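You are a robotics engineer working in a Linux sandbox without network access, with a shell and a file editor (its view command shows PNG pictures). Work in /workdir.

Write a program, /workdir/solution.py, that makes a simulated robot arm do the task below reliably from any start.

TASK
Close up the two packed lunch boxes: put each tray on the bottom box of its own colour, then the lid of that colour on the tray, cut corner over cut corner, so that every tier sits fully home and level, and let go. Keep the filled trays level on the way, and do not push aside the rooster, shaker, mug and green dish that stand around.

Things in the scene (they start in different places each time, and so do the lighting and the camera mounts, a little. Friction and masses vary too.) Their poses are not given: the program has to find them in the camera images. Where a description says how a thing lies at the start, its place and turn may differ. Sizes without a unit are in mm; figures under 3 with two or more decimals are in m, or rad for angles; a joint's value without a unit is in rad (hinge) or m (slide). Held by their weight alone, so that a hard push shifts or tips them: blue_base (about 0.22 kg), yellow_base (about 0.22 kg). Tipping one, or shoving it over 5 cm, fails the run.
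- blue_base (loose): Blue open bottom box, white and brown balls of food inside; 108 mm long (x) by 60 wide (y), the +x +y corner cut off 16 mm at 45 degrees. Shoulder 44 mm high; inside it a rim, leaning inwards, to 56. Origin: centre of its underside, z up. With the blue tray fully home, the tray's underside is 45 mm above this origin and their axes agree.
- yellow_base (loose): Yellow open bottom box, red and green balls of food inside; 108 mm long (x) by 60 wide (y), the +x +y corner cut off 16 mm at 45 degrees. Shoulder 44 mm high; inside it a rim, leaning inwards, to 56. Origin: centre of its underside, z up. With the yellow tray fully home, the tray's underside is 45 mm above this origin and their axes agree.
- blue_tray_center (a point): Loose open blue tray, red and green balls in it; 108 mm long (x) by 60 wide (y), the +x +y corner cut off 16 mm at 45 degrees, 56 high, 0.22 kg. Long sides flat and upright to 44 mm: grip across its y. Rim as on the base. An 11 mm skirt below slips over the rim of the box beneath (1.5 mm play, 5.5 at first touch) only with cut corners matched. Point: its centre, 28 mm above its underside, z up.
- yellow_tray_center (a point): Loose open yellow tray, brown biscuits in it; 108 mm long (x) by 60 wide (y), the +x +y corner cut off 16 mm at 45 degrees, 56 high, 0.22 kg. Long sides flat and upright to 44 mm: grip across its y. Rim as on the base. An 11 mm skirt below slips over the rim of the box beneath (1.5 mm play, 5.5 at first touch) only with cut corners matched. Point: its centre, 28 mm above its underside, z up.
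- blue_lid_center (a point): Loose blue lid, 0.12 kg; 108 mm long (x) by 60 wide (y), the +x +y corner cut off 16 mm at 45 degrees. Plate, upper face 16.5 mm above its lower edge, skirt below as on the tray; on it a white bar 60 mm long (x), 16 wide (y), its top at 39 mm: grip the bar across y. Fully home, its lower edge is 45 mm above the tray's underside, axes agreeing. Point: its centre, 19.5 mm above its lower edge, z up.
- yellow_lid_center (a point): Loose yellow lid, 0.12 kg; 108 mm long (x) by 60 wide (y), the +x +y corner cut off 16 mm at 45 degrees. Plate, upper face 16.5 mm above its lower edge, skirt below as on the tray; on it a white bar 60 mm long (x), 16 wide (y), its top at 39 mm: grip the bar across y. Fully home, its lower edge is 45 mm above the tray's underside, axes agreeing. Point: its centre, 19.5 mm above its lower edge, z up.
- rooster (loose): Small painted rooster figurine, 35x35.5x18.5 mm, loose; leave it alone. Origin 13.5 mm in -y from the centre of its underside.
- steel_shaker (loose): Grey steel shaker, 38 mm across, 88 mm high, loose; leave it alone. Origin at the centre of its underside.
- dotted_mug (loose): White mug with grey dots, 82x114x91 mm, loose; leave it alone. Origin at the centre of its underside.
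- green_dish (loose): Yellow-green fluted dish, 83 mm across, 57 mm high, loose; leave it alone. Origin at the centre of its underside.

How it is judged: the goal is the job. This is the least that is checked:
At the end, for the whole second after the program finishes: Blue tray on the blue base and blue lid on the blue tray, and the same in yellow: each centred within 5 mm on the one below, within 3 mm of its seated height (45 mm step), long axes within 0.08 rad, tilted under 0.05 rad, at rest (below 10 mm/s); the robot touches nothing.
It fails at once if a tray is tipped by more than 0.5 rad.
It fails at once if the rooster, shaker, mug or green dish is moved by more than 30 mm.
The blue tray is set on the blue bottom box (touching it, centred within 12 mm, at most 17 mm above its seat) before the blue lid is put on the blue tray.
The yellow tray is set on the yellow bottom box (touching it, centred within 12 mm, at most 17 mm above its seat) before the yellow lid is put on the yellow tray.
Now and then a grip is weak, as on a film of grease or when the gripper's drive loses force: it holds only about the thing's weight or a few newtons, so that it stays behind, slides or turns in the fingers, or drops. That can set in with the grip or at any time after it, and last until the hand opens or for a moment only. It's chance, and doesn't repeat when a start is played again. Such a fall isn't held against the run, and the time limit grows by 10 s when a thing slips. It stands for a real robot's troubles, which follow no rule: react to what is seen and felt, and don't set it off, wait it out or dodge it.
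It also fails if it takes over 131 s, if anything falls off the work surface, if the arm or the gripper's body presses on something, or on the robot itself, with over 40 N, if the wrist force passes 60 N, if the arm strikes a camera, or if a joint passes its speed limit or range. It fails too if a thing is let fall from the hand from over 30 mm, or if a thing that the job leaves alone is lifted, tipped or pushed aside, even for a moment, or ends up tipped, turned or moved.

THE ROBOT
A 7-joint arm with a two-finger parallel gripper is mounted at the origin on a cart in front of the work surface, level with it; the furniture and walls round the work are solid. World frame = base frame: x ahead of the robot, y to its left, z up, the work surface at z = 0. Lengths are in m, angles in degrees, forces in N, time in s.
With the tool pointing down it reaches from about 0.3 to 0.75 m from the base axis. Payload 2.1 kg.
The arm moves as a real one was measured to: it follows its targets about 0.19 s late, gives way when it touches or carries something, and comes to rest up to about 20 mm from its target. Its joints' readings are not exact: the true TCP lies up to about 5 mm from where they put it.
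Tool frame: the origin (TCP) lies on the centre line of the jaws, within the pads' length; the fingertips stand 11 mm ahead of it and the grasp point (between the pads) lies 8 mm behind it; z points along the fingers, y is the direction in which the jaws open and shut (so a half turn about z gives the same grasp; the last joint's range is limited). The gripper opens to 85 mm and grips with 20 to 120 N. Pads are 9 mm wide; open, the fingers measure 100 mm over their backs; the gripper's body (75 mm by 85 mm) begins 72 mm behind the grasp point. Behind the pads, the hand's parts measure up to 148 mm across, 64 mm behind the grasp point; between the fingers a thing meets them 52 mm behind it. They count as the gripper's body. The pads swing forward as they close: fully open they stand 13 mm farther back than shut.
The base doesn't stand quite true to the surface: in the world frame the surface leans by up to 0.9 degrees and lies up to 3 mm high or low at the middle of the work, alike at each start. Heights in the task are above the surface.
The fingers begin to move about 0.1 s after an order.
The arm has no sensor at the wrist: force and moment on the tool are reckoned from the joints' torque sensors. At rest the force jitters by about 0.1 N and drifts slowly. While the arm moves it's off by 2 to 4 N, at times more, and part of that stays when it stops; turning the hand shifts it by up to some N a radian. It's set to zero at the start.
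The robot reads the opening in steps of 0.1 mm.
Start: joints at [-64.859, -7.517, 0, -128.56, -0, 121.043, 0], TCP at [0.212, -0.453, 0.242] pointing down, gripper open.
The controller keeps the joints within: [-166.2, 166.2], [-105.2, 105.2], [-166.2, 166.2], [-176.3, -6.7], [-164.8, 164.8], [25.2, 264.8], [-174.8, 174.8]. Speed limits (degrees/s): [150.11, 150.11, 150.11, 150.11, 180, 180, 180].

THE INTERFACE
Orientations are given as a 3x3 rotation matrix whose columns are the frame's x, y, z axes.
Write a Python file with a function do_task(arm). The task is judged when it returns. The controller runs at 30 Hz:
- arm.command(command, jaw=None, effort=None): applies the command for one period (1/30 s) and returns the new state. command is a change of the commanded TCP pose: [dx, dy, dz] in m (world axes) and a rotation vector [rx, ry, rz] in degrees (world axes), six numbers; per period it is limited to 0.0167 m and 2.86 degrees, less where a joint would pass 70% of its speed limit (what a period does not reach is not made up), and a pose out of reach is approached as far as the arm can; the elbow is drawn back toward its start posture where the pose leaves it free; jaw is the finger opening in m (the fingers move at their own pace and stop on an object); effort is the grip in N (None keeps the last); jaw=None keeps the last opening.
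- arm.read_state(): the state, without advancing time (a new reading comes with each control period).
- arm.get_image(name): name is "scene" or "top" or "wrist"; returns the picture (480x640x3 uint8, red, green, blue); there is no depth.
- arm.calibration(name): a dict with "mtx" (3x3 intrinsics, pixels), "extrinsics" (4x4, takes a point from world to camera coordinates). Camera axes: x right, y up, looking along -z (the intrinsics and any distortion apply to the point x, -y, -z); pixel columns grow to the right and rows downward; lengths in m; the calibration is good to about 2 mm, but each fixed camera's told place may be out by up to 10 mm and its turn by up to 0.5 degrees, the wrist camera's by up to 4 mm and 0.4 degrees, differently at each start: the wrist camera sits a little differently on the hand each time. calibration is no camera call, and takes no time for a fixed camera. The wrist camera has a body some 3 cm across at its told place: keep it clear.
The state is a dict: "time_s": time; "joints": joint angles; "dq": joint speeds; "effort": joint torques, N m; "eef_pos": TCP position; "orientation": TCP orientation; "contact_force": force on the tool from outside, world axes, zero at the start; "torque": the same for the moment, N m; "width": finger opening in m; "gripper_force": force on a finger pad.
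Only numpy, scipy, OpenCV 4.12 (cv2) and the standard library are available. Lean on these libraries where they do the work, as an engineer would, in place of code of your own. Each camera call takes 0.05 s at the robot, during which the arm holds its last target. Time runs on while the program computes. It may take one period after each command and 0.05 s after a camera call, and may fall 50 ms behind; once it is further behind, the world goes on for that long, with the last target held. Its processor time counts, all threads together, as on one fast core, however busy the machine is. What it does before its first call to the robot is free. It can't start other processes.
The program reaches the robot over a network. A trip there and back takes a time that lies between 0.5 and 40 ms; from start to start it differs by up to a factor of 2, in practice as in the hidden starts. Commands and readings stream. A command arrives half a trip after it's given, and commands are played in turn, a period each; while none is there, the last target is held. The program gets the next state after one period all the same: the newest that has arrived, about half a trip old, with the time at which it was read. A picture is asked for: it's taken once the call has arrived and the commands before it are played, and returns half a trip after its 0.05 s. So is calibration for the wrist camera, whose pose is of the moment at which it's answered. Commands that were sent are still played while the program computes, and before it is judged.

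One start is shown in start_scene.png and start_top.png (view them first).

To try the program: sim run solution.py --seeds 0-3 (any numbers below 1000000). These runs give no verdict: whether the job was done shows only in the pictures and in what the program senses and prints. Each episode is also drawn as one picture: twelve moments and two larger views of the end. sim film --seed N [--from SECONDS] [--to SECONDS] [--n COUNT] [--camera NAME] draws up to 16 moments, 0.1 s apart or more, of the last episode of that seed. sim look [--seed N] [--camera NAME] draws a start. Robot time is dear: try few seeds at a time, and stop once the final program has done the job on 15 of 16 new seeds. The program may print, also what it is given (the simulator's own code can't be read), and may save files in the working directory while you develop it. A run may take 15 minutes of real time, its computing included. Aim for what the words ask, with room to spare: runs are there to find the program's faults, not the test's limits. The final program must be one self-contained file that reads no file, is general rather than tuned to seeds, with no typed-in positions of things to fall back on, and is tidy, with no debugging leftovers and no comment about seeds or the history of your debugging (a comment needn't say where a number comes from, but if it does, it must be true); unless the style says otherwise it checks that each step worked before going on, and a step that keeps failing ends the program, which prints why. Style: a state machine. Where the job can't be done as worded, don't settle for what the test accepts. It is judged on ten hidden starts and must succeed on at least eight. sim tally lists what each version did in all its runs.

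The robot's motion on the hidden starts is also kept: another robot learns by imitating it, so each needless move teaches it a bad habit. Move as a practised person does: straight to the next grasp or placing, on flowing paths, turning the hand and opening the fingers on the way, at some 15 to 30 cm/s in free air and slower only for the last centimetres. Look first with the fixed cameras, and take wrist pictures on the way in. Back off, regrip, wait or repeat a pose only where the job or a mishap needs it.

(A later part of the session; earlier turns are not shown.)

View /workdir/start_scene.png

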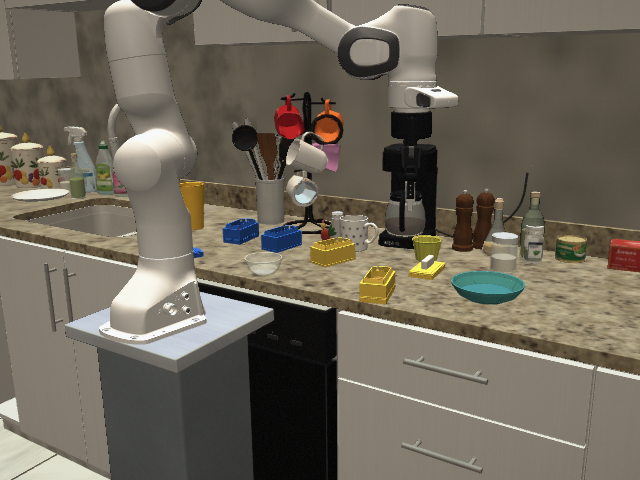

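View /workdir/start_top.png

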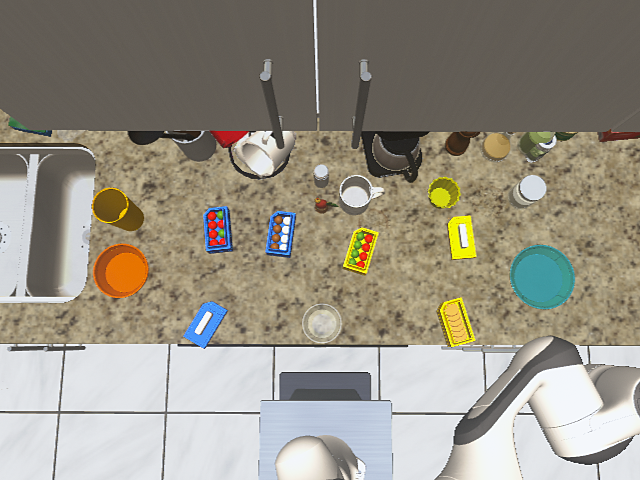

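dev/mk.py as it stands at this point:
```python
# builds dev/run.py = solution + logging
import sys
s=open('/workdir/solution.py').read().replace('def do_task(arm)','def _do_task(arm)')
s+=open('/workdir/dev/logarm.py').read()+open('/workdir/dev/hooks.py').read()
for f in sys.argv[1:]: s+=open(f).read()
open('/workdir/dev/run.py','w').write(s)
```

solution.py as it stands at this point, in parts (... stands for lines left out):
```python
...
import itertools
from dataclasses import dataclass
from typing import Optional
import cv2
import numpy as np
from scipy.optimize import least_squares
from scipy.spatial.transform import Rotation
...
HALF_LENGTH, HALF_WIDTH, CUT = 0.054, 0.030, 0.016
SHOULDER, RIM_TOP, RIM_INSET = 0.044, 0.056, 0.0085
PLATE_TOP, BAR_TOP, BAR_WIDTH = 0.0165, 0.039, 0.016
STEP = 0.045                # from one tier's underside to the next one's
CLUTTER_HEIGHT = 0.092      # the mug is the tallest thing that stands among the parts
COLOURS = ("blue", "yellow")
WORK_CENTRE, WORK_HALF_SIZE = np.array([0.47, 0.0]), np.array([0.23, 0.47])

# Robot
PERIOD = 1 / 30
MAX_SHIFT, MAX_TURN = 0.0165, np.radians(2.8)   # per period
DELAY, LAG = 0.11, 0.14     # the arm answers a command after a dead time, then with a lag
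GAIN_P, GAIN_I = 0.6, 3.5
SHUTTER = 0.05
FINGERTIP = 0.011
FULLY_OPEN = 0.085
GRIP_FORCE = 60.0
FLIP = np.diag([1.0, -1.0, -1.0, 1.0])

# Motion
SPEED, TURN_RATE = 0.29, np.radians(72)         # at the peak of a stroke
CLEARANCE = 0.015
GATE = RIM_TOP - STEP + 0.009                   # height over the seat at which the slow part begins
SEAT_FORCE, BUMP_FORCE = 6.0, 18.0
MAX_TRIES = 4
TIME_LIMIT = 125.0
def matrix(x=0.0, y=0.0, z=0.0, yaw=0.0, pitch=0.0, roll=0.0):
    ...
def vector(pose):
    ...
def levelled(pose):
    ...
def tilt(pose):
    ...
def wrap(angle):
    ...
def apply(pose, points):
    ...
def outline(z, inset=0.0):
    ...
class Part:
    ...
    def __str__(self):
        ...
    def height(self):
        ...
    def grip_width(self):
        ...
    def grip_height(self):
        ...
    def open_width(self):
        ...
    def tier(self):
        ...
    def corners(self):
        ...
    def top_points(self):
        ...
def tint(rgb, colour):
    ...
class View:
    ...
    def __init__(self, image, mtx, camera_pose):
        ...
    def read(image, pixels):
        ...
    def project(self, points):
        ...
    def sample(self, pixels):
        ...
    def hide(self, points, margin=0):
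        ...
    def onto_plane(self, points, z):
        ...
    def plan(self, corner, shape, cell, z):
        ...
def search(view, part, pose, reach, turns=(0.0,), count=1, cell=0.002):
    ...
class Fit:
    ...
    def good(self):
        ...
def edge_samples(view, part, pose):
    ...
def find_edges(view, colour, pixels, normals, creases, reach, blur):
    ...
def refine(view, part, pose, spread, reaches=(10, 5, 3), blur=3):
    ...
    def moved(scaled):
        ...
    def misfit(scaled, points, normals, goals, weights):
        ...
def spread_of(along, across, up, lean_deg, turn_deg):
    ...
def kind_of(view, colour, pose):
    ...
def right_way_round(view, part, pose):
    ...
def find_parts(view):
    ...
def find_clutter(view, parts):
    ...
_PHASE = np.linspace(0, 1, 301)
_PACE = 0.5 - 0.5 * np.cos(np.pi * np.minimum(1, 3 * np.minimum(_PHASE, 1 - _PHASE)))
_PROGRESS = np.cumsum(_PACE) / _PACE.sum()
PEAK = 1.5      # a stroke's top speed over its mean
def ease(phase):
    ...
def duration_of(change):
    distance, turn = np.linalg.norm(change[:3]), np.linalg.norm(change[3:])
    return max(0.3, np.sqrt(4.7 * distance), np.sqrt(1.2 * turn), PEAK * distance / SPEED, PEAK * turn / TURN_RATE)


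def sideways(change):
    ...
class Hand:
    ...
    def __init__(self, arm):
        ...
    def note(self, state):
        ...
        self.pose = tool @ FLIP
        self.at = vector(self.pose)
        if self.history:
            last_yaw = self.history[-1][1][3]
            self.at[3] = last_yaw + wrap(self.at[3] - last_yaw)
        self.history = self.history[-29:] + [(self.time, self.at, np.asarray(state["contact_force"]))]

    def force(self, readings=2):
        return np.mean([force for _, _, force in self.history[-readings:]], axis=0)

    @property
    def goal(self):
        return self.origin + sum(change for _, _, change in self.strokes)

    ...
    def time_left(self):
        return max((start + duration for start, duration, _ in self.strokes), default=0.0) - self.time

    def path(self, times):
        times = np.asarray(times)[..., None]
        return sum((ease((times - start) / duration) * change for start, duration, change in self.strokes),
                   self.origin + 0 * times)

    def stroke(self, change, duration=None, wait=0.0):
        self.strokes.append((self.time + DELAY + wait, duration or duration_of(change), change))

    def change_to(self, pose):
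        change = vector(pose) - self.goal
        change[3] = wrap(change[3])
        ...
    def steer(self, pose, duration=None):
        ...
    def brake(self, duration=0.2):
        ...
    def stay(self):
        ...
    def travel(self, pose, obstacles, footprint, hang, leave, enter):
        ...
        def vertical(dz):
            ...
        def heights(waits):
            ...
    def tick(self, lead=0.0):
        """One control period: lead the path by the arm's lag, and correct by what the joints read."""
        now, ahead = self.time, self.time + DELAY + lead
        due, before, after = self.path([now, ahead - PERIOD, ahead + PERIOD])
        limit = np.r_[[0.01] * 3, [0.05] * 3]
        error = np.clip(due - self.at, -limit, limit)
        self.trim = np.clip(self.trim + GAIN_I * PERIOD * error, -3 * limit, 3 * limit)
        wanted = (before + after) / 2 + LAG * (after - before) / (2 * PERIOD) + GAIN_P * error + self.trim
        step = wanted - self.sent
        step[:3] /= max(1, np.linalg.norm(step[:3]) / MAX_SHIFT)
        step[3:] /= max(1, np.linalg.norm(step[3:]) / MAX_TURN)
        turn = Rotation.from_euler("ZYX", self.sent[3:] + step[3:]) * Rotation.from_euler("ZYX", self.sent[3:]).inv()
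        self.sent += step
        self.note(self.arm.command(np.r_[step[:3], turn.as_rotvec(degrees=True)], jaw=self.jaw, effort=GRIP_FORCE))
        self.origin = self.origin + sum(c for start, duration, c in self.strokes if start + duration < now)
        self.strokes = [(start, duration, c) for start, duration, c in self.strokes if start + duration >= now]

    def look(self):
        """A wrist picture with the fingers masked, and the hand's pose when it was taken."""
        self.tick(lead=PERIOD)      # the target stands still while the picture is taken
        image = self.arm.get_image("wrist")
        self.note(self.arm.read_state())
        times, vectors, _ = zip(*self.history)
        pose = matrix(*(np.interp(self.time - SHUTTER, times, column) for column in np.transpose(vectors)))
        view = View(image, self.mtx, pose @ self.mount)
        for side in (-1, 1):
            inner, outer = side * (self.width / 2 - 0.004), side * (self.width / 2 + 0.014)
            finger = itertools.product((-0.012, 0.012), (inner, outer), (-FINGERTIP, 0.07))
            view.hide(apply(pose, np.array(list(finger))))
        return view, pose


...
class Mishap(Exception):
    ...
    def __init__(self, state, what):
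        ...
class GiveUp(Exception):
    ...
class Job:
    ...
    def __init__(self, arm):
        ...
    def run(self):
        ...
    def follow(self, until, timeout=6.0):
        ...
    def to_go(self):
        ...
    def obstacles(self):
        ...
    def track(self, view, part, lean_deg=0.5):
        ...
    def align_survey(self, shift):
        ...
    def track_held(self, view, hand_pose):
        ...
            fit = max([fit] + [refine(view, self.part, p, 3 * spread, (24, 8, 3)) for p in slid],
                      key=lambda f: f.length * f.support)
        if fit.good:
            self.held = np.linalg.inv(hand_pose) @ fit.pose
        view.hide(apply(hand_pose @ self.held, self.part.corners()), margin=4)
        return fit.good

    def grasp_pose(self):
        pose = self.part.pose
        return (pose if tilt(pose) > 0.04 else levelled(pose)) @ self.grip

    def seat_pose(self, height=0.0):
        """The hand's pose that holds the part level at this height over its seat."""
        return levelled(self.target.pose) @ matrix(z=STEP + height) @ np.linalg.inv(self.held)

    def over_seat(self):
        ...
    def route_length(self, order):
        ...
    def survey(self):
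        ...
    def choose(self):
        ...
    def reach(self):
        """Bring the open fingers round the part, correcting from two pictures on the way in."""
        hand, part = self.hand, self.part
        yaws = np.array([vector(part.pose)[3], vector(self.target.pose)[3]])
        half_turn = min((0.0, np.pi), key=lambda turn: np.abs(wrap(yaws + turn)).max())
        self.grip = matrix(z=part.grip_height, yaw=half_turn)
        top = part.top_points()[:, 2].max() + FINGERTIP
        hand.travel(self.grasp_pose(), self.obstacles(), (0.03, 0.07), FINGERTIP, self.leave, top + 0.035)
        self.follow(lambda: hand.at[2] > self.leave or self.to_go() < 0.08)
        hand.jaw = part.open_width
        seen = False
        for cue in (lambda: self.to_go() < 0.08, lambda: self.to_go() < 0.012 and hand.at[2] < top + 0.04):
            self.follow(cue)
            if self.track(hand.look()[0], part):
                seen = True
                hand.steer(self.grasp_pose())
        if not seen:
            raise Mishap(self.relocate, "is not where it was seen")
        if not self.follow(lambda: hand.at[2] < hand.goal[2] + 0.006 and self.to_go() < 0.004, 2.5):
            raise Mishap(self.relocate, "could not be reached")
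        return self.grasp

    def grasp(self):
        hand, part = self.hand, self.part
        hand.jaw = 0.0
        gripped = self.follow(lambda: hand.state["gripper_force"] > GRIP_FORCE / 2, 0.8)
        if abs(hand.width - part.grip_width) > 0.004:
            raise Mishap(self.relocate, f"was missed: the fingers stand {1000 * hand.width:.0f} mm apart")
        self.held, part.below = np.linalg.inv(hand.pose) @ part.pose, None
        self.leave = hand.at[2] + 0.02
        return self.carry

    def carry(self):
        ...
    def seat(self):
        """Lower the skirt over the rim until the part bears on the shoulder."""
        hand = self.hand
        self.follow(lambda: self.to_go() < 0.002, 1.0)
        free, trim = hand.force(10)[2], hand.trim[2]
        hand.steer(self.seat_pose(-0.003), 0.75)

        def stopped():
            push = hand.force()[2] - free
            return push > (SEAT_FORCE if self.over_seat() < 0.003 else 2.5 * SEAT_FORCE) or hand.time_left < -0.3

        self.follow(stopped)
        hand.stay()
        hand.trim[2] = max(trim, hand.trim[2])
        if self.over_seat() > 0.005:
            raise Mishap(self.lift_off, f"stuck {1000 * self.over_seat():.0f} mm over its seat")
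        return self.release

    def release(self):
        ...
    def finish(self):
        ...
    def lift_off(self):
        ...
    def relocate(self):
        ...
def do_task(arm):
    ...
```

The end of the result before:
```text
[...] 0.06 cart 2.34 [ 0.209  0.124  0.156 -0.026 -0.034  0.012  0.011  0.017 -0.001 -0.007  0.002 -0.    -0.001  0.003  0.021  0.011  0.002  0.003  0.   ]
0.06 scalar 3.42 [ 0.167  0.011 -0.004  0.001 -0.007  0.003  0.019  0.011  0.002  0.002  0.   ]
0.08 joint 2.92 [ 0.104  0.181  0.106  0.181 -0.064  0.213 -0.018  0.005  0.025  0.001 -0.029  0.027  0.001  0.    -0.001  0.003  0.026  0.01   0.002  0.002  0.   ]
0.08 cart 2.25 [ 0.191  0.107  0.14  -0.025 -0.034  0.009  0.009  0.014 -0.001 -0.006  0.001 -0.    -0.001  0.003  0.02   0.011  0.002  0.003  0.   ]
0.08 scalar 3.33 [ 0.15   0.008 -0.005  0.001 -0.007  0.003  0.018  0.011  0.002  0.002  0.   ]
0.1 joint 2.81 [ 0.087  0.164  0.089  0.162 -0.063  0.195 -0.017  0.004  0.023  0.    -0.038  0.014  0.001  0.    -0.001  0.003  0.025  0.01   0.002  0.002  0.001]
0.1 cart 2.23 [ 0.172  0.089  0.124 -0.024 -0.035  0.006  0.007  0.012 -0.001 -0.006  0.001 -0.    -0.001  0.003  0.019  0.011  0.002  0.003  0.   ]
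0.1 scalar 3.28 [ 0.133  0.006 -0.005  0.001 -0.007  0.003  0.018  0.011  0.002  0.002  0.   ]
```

```bash
cd /workdir; python3 - <<'E'
s=open('solution.py').read()
s=s.replace('''DELAY, LAG = 0.11, 0.14     # the arm answers a command after a dead time, then with a lag
GAIN_P, GAIN_I = 0.6, 3.5
''','''# The arm answers a command after a dead time, then as a mass on a damped spring. Damping and
# mass are given over stiffness: along the arm's reach, across it, upwards, and for turns.
DELAY = 0.105
DAMPING = np.array([0.19, 0.115, 0.148, 0.13, 0.13, 0.13])
INERTIA = np.array([0.009, 0.010, 0.014, 0.003, 0.003, 0.003])
GAIN_P, GAIN_I = 0.35, 3.0
''')
s=s.replace('''        due, before, after = self.path([now, ahead - PERIOD, ahead + PERIOD])
''','''        due, before, middle, after = self.path([now, ahead - 2 * PERIOD, ahead, ahead + 2 * PERIOD])
        speed, acceleration = (after - before) / (4 * PERIOD), (after - 2 * middle + before) / (2 * PERIOD) ** 2
        axes = np.eye(6)
        axes[:2, :2] = np.array([[middle[0], -middle[1]], [middle[1], middle[0]]]) / np.hypot(*middle[:2])
        drive = axes @ (DAMPING * (speed @ axes) + INERTIA * (acceleration @ axes))
''')
s=s.replace("wanted = (before + after) / 2 + LAG * (after - before) / (2 * PERIOD) + GAIN_P","wanted = middle + drive + GAIN_P")
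s=s.replace("return max(0.3, np.sqrt(4.7 * distance), np.sqrt(1.2 * turn), PEAK","return max(0.4, 1.65 * distance ** (1 / 3), np.sqrt(1.2 * turn), PEAK")
a=s.index("        top = part.top_points()");b=s.index("    def grasp(self)")
s=s[:a]+'''        gate = part.top_points()[:, 2].max() + FINGERTIP + 0.008 - self.grasp_pose()[2, 3]
        hand.travel(self.grasp_pose(gate), self.obstacles(), (0.03, 0.07), FINGERTIP,
                    self.leave, self.grasp_pose(gate + 0.012)[2, 3])
        self.follow(lambda: hand.at[2] > self.leave or self.to_go() < 0.02)
        hand.jaw = part.open_width
        seen = False
        for cue in (lambda: self.to_go() < 0.04 or self.to_go() < 0.2 and hand.frames(part),
                    lambda: self.to_go() < 0.025):
            self.follow(cue)
            if self.track(hand.look()[0], part):
                seen = True
                hand.steer(self.grasp_pose(gate))
        if not seen:
            raise Mishap(self.relocate, "is not where it was seen")
        self.follow(lambda: self.to_go() < 0.005 and hand.at[2] < hand.goal[2] + 0.04, 2.0)
        hand.steer(self.grasp_pose(), 0.8)
        if not self.follow(lambda: hand.at[2] < hand.goal[2] + 0.006 and self.to_go() < 0.003, 2.5):
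            raise Mishap(self.relocate, "could not be reached")
        return self.grasp

'''+s[b:]
s=s.replace('''    def grasp_pose(self):
        pose = self.part.pose
        return (pose if tilt(pose) > 0.04 else levelled(pose)) @ self.grip
''','''    def grasp_pose(self, height=0.0):
        """The hand's pose for gripping the part, or this much short of it."""
        pose = self.part.pose
        return (pose if tilt(pose) > 0.04 else levelled(pose)) @ matrix(z=height) @ self.grip
''')
s=s.replace('''    def look(self):''','''    def frames(self, part):
        """Whether the wrist camera now has the whole part in its picture."""
        points = apply(FLIP @ np.linalg.inv(self.pose @ self.mount) @ part.pose, part.corners()) @ self.mtx.T
        return np.all((points[:, :2] > 0) & (points[:, :2] < points[:, 2:] * PICTURE_SIZE))

    def look(self):''')
s=s.replace("SHUTTER = 0.05\n","SHUTTER = 0.05\nPICTURE_SIZE = (640, 480)\n")
open('solution.py','w').write(s)
E
python3 dev/mk.py;sim run dev/run.py --seeds 1; python3 dev/show.py
```

View /workdir/pics/b.png

View /workdir/pics/a.png

```text
seed 1: ran (4.78 s, 0.22 s of it while the program computed)
  peaks (forces smoothed over 0.04 s; joint_speed as a share of its limit): {'wrist_N': 11.56, 'joint_speed': 0.22}
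  printed:
    3.5 s: yellow tray met something on the way
    Stopped: todo.
    LOG /workdir/data/run_15642_1606.pkl
seed 1 drawn, picture: /workdir/pics/film_5_1.png
1 run
0.00 survey None
0.33 choose None
0.33 reach yellow tray
 img 1.96 [ 504. -271.  107.]
      yellow tray [ 550.5 -268.4    4.8] [16.3 -0.3 -0.5] sup 1.00 len 0.37 err 0.21
 img 2.26 [ 543. -255.   85.]
      yellow tray [ 550.3 -267.6    6.4] [16.2 -0.3 -0.9] sup 1.00 len 0.39 err 0.21
3.16 grasp yellow tray
3.46 relocate yellow tray
```

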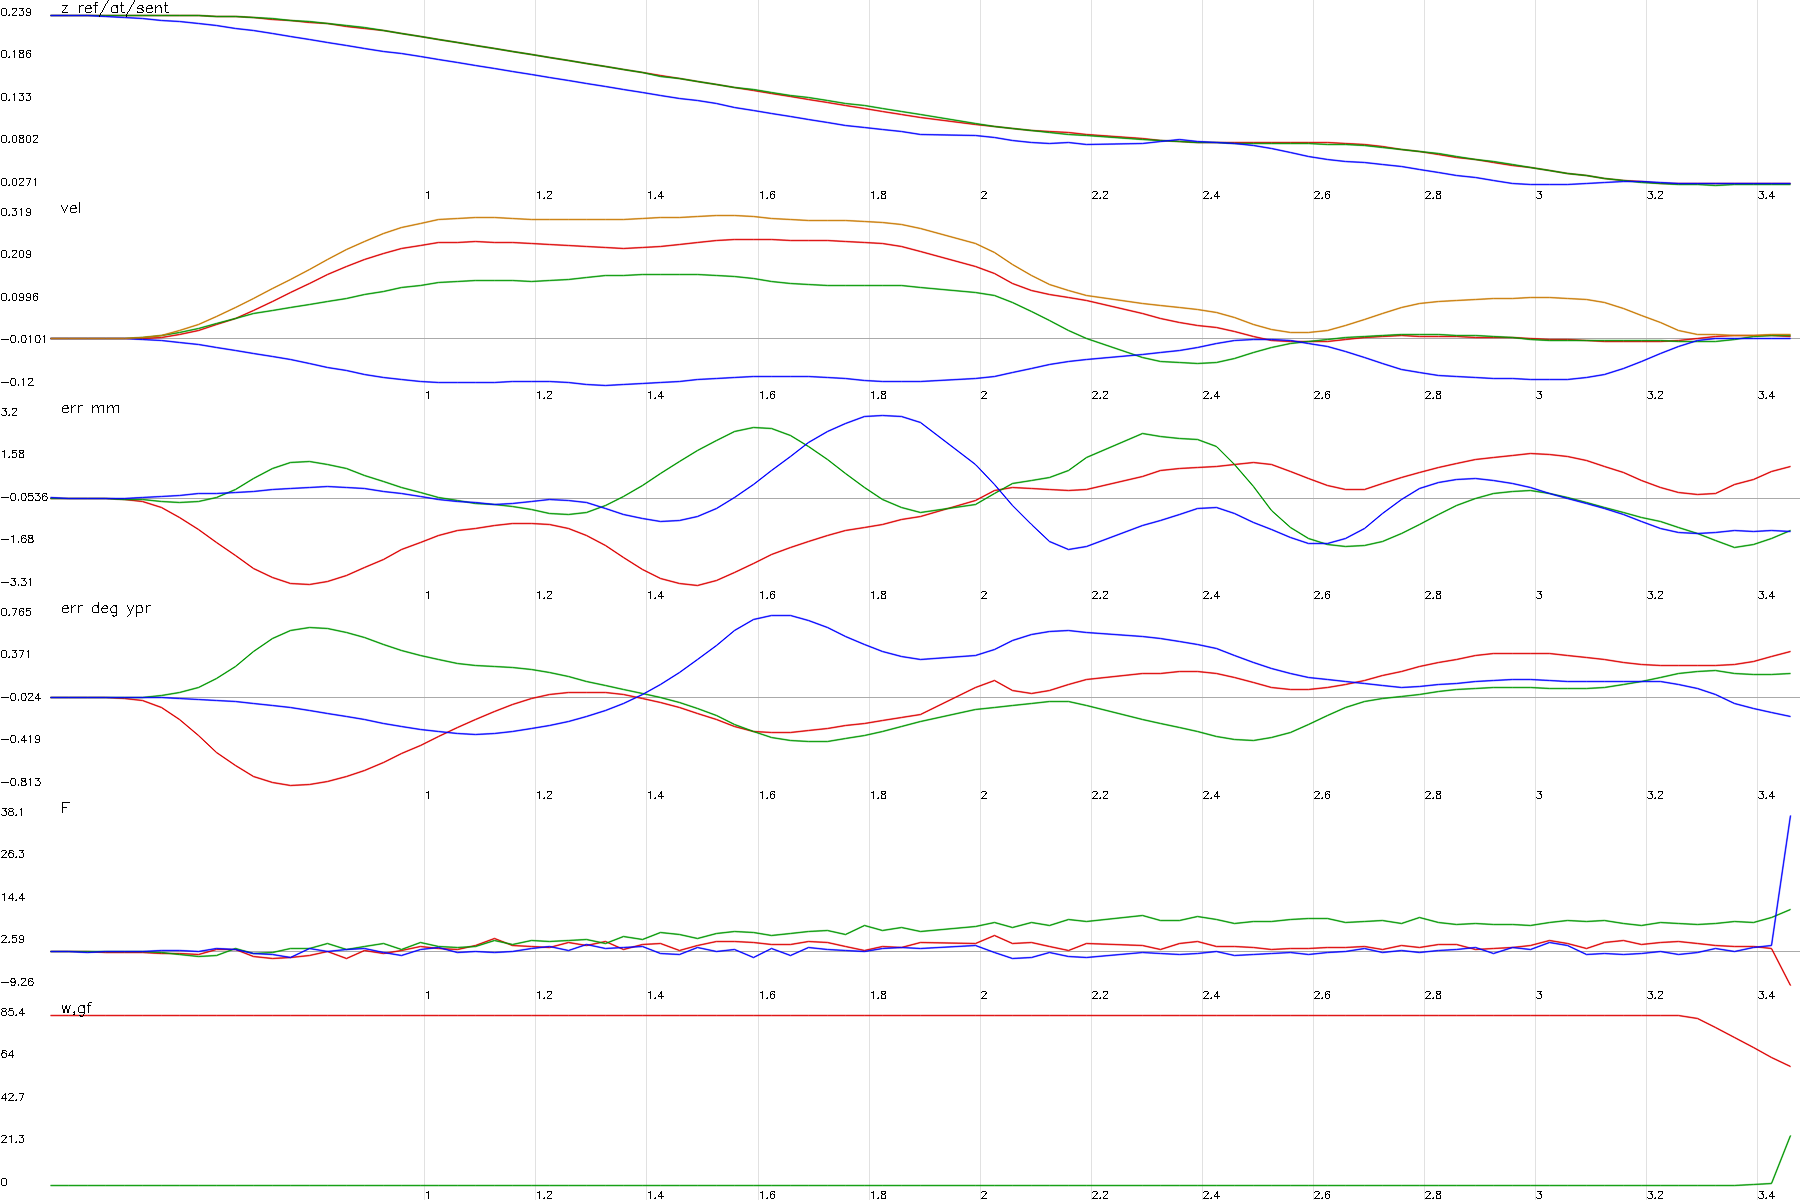

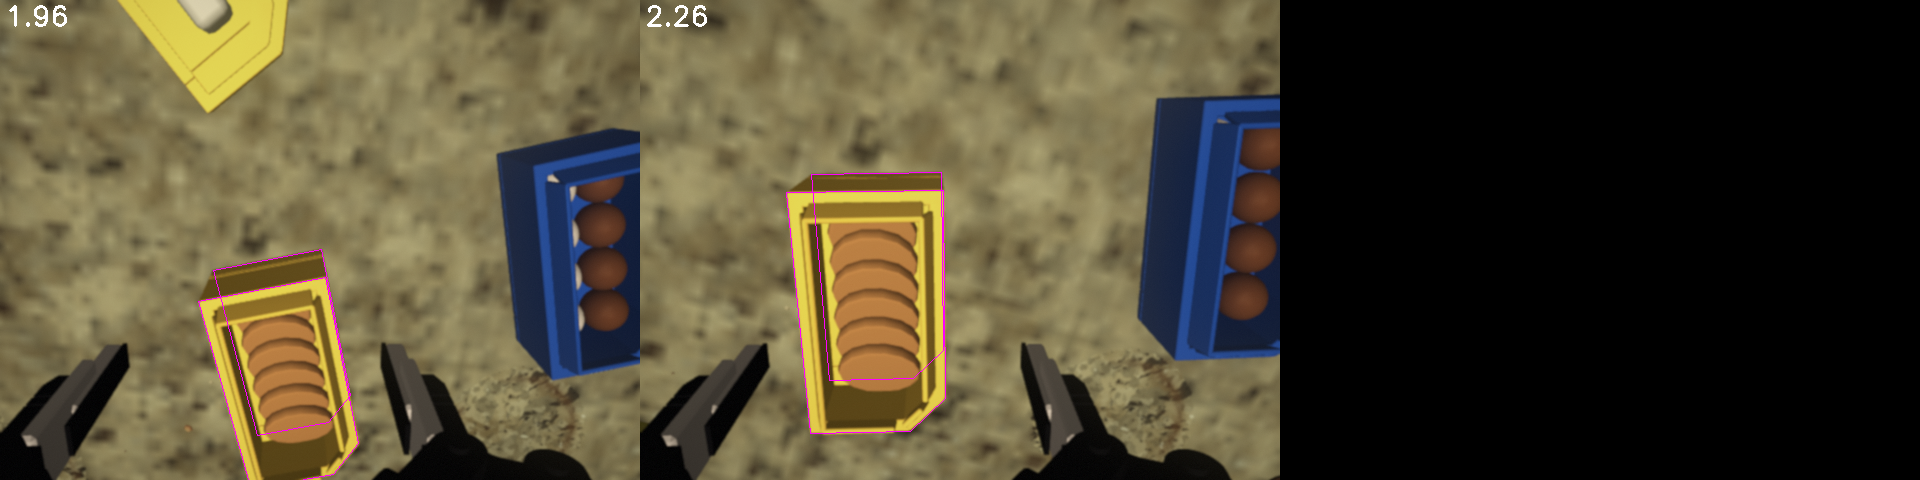

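```bash
cd /workdir; python3 - <<'E'
s=open('solution.py').read()
s=s.replace('''    def force(self, readings=2):
        return np.mean([force''','''    def force(self, readings=3):
        return np.median([force''')
s=s.replace('''    def stroke(self, change''','''    def lined_up(self, within, tolerance):
        """Whether the hand is on its path, and that will be right over the goal within this time."""
        now, then = self.path([self.time, self.time + within])
        return sideways(now - self.at) < tolerance and sideways(self.goal - then) < 0.001

    def stroke(self, change''')
s=s.replace("self.follow(lambda: self.to_go() < 0.005 and hand.at[2] < hand.goal[2] + 0.04, 2.0)","self.follow(lambda: hand.lined_up(0.4, 0.005) and hand.at[2] < hand.goal[2] + 0.05, 2.0)")
s=s.replace("self.follow(lambda: self.to_go() < 0.002, 1.0)","self.follow(lambda: hand.lined_up(0.35, 0.0025), 1.0)")
s=s.replace('''        gripped = self.follow(lambda: hand.state["gripper_force"] > GRIP_FORCE / 2, 0.8)
''','''        end = hand.time + 0.8
        while hand.state["gripper_force"] < GRIP_FORCE / 2 and hand.time < end:
            hand.tick()
''')
open('solution.py','w').write(s)
E
python3 dev/mk.py;sim run dev/run.py --seeds 1; python3 dev/show.py
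```

View /workdir/pics/b.png

View /workdir/pics/a.png

```text
seed 1: ran (31.99 s, 0.42 s of it while the program computed)
  peaks (forces smoothed over 0.04 s; joint_speed as a share of its limit): {'wrist_N': 11.87, 'joint_speed': 0.42}
  printed:
    6.7 s: yellow tray stuck 11 mm over its seat
    9.2 yellow tray rel [0.7 0.8 46.5 | 0.13 -0.05 -0.04] over 2.0 dF [-1.7  0.6  3.6] held [0.3 -3.9 -22.3 | -0.73 -0.54 -0.91]
    16.1 blue tray rel [6.1 2.2 45.2 | -0.29 0.24 -1.33] over 0.9 dF [-0.2 -0.9  6.5] held [-6.0 -8.3 -28.4 | -2.23 5.35 -6.15]
    23.4 yellow lid rel [-0.9 -0.5 46.0 | 0.13 -0.37 0.60] over 0.8 dF [-3.3  1.5  7.3] held [-0.1 -3.8 -30.7 | -0.15 -0.51 -0.90]
    30.0 blue lid rel [0.4 0.3 43.8 | -0.75 -0.07 -0.36] over -1.1 dF [-1.3 -0.2  5.2] held [-0.9 -3.7 -31.9 | 0.02 -1.53 -1.05]
    Both lunch boxes are closed after 30.7 s.
    LOG /workdir/data/run_15740_1657.pkl
seed 1 drawn, picture: /workdir/pics/film_6_1.png
1 run
0.00 survey None
0.27 choose None
0.27 reach yellow tray
 img 1.90 [ 504. -271.  107.]
      yellow tray [ 550.5 -268.4    4.8] [16.3 -0.3 -0.5] sup 1.00 len 0.37 err 0.21
 img 2.20 [ 543. -255.   85.]
      yellow tray [ 550.3 -267.5    6.4] [16.2 -0.3 -0.9] sup 1.00 len 0.39 err 0.19
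2.93 grasp yellow tray
3.27 carry yellow tray
 img 3.77 [ 555. -256.   71.]
      yellow tray [ 556.6 -264.6   38.8] [15.2 -0.8 -0.7] sup 0.67 len 0.13 err 0.77
      yellow tray [ 562.9 -259.4   47. ] [ 13.2 -21.7  10.8] sup 0.82 len 0.14 err 0.47
      yellow tray [ 557.1 -265.2   37.6] [15.2 -0.8 -1.2] sup 1.00 len 0.20 err 0.16
      yellow tray [ 554.9 -266.2   29.1] [14.5 13.4 -1.5] sup 0.82 len 0.12 err 0.82
      yellow tray [ 560.9 -262.8   17.8] [ 15.3 -10.2  -2.7] sup 0.92 len 0.10 err 0.45
      yellow tray [ 559.2 -264.8   23.8] [14.7  0.2 -2.8] sup 0.94 len 0.14 err 0.52
      yellow tray [ 555.1 -266.9   28.2] [14.  13.7 -2.2] sup 0.89 len 0.13 err 0.85
 img 4.70 [488.  13. 135.]
      yellow tray [489.2  -1.  113.7] [ 1.7  0.7 -0.8] sup 1.00 len 0.20 err 0.18
      yellow base [481.3  93.7   0.9] [-4.2 -0.4 -0.6] sup 1.00 len 0.34 err 0.30
 img 5.13 [479.  97. 121.]
      yellow tray [480.2  87.6 103.3] [-3.8 -0.3  0.8] sup 0.98 len 0.15 err 0.45
      yellow base [479.7  93.1   0.3] [-4.1 -0.4 -0.6] sup 1.00 len 0.16 err 0.30
 img 5.61 [477.  94.  86.]
      yellow tray [471.2  91.6  59.2] [-4.1  6.4 -0.7] sup 0.64 len 0.12 err 1.16
      yellow tray [467.4  85.2  62.6] [-5.6  3.2 -9.4] sup 0.39 len 0.09 err 1.39
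      yellow tray [470.6  89.7  58.2] [-5.4  7.  -2.3] sup 0.67 len 0.14 err 1.21
      yellow tray [466.8  91.5  53.4] [-4.9 20.8 -0.8] sup 0.66 len 0.10 err 1.04
      yellow tray [466.9  83.9  63.8] [ -5.5   2.2 -11.7] sup 0.36 len 0.08 err 1.45
      yellow tray [470.6  89.7  58.3] [-5.4  7.  -2.3] sup 0.67 len 0.14 err 1.21
      yellow tray [467.   93.7  55.5] [-3.2 20.2  1.6] sup 0.67 len 0.11 err 1.11
      yellow base [479.7  93.1   0.3] [-4.1 -0.4 -0.6] sup 0.00 len 0.00 err 2.00
      yellow base [479.7  97.1   0.3] [-4.1 -0.4 -0.6] sup 0.00 len 0.00 err 2.00
5.61 seat yellow tray
6.67 lift_off yellow tray
6.67 carry yellow tray
 img 7.24 [478.  95. 116.]
      yellow tray [475.8  89.1  82.3] [-4.7 -0.6 -1.6] sup 0.50 len 0.07 err 1.37
      yellow tray [468.2  91.4  88.6] [-3.3 -9.7 -0.5] sup 0.55 len 0.05 err 1.04
      yellow tray [480.1  91.4  88.8] [-3.9 -6.6  1.2] sup 1.00 len 0.15 err 0.14
      yellow tray [476.8  91.4  78.6] [-3.9  9.5  0.6] sup 0.70 len 0.07 err 1.20
      yellow tray [463.1  97.4  87.2] [-2.9  2.5  6.4] sup 0.51 len 0.10 err 1.14
      yellow tray [473.6  89.7  82. ] [-4.6  1.5 -1.2] sup 0.50 len 0.08 err 1.45
      yellow tray [476.8  91.5  78.6] [-3.9  9.5  0.7] sup 0.67 len 0.07 err 1.20
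      yellow base [480.1  94.4   1. ] [-4.2 -0.5 -0.6] sup 1.00 len 0.16 err 0.16
 img 7.42 [478.  96. 118.]
      yellow tray [481.5  92.9  96.4] [-3.6 -6.9  1.1] sup 1.00 len 0.18 err 0.20
      yellow base [479.9  94.2   1.2] [-4.2 -0.5 -0.7] sup 1.00 len 0.17 err 0.17
 img 7.52 [476.  96. 114.]
      yellow tray [479.8  93.2  93.9] [-3.7 -6.8  1.1] sup 1.00 len 0.15 err 0.14
      yellow base [479.8  94.2   1.1] [-4.1 -0.5 -0.7] sup 1.00 len 0.16 err 0.15
 img 8.02 [482.  99.  85.]
      yellow tray [479.3  95.5  64.2] [-4.   0.9  0.5] sup 1.00 len 0.14 err 0.20
      yellow base [479.7  93.8  -0.1] [-4.  -0.7 -0.7] sup 1.00 len 0.14 err 0.24
8.02 seat yellow tray
8.92 release yellow tray
 img 9.22 [481.  97.  69.]
      yellow tray [480.4  94.5  46.4] [-3.9 -0.1 -0. ] sup 0.93 len 0.36 err 0.84
9.22 choose yellow tray
9.22 reach blue tray
 img 10.15 [508. 155. 142.]
      blue tray [571.8 283.5  -0.8] [-5.4 -0.8 -0.1] sup 0.97 len 0.32 err 0.40
 img 10.65 [566. 285.  82.]
      blue tray [569.2 282.2   0.8] [-5.2 -0.9 -0.4] sup 1.00 len 0.41 err 0.22
12.02 grasp blue tray
12.35 carry blue tray
 img 12.88 [575. 262.  76.]
      blue tray [573.6 264.1  38.5] [-4.6 -0.7 -1.4] sup 1.00 len 0.20 err 0.23
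 img 14.05 [489. -58. 144.]
      blue tray [491.4 -47.3 119.3] [13.6  0.2  0.4] sup 0.98 len 0.14 err 0.29
      blue base [ 473.9 -125.1    4.3] [17.5 -0.3 -0.6] sup 1.00 len 0.29 err 0.22
 img 14.42 [ 472. -115.  128.]
      blue tray [ 474.7 -115.8  108.8] [17.7 -0.9  0.7] sup 0.95 len 0.17 err 0.45
      blue base [ 474.6 -124.6    2.9] [17.8 -0.2 -0.7] sup 1.00 len 0.16 err 0.43
 img 14.95 [ 472. -120.   91.]
      blue tray [ 467.2 -128.    62.6] [17.   5.8 -3.2] sup 0.66 len 0.14 err 1.11
      blue tray [ 460.  -126.8   68.2] [18.5 -1.4  0.4] sup 0.26 len 0.06 err 1.52
      blue tray [ 467.4 -129.5   63.1] [16.5  5.9 -5.1] sup 0.68 len 0.15 err 0.96
      blue tray [ 462.5 -126.7   56.5] [17.7 20.  -0.2] sup 0.58 len 0.10 err 1.21
      blue tray [ 460.3 -127.2   68.3] [18.3 -2.2 -0.3] sup 0.30 len 0.07 err 1.50
      blue tray [ 467.4 -129.6   63.1] [16.4  6.  -5.2] sup 0.68 len 0.15 err 0.95
      blue tray [ 461.2 -122.9   59.5] [20.3 19.3  4.2] sup 0.62 len 0.11 err 1.16
      blue base [ 474.6 -124.6    2.9] [17.8 -0.2 -0.7] sup 0.00 len 0.00 err 2.00
      blue base [ 480.6 -144.6    2.9] [17.8 -0.2 -0.7] sup 0.00 len 0.00 err 2.00
14.95 seat blue tray
15.83 release blue tray
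 img 16.13 [ 478. -116.   79.]
      blue tray [ 479.8 -120.6   48.1] [17.5  0.2 -1.3] sup 0.96 len 0.39 err 0.59
16.13 choose blue tray
16.13 reach yellow lid
 img 17.57 [ 378. -298.  105.]
      yellow lid [ 365.5 -328.1    4.3] [42.5 -0.1 -0.1] sup 1.00 len 0.34 err 0.11
 img 17.73 [ 363. -323.   76.]
      yellow lid [ 366.8 -327.1    3.6] [42.4  0.3 -0.3] sup 1.00 len 0.28 err 0.30
18.77 grasp yellow lid
19.13 carry yellow lid
 img 19.60 [ 379. -316.   80.]
      yellow lid [ 378.5 -322.5   36.8] [40.5 -1.5 -0.5] sup 1.00 len 0.25 err 0.20
 img 20.91 [464.  38. 175.]
      yellow lid [459.4  20.4 144.5] [ 4.3  0.1 -0.8] sup 1.00 len 0.18 err 0.20
      yellow tray [481.5  93.1  46.3] [-3.9 -0.3 -0.3] sup 0.92 len 0.29 err 0.75
 img 21.27 [480.  94. 168.]
      yellow lid [477.5  87.3 139.9] [-3.8  1.5 -0.1] sup 1.00 len 0.19 err 0.42
      yellow tray [480.4  93.3  44.9] [-3.7  0.  -0.1] sup 1.00 len 0.23 err 0.72
 img 21.77 [483.  98. 139.]
      yellow lid [482.2  95.8 108.7] [-4.3  0.2  0.4] sup 1.00 len 0.19 err 0.16
      yellow tray [480.3  93.9  43.9] [-3.7  0.3  0. ] sup 1.00 len 0.23 err 0.49
21.77 seat yellow lid
23.07 release yellow lid
 img 23.38 [480.  96. 121.]
      yellow lid [479.4  93.5  89.9] [-3.6 -0.4  0.6] sup 0.89 len 0.35 err 0.63
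23.38 choose yellow lid
23.38 reach blue lid
 img 24.68 [364. 252. 122.]
      blue lid [340.7 304.2  -2.8] [-25.6  -0.2   0.2] sup 1.00 len 0.34 err 0.26
 img 24.98 [337. 293.  69.]
      blue lid [340.3 303.9  -2.4] [-25.8  -0.1   0.2] sup 1.00 len 0.30 err 0.24
25.91 grasp blue lid
26.27 carry blue lid
 img 26.74 [351. 294.  75.]
      blue lid [345.8 295.6  30.3] [-25.5  -1.6  -0.5] sup 1.00 len 0.25 err 0.23
 img 28.11 [464. -58. 179.]
      blue lid [458.  -47.9 150.4] [ 9.9 -1.1 -0.7] sup 0.98 len 0.16 err 0.19
      blue tray [ 478.9 -122.5   48.8] [17.5 -0.1 -1.3] sup 0.97 len 0.30 err 0.41
 img 28.48 [ 478. -116.  169.]
      blue lid [ 477.  -117.   140.5] [17.2  0.3 -1.3] sup 1.00 len 0.20 err 0.22
      blue tray [ 479.3 -121.5   47.8] [18.  -0.1 -1.3] sup 1.00 len 0.23 err 0.54
 img 28.94 [ 480. -120.  146.]
      blue lid [ 477.1 -124.1  114.2] [18.4  1.5  0.1] sup 1.00 len 0.20 err 0.21
      blue tray [ 478.9 -121.6   47.7] [18.8 -0.1 -1.3] sup 0.98 len 0.16 err 0.50
28.94 seat blue lid
29.68 release blue lid
 img 29.98 [ 480. -118.  124.]
      blue lid [ 479.2 -121.2   91.5] [18.1 -0.1 -0.4] sup 0.93 len 0.37 err 0.59
29.98 choose blue lid
29.98 finish blue lid
```

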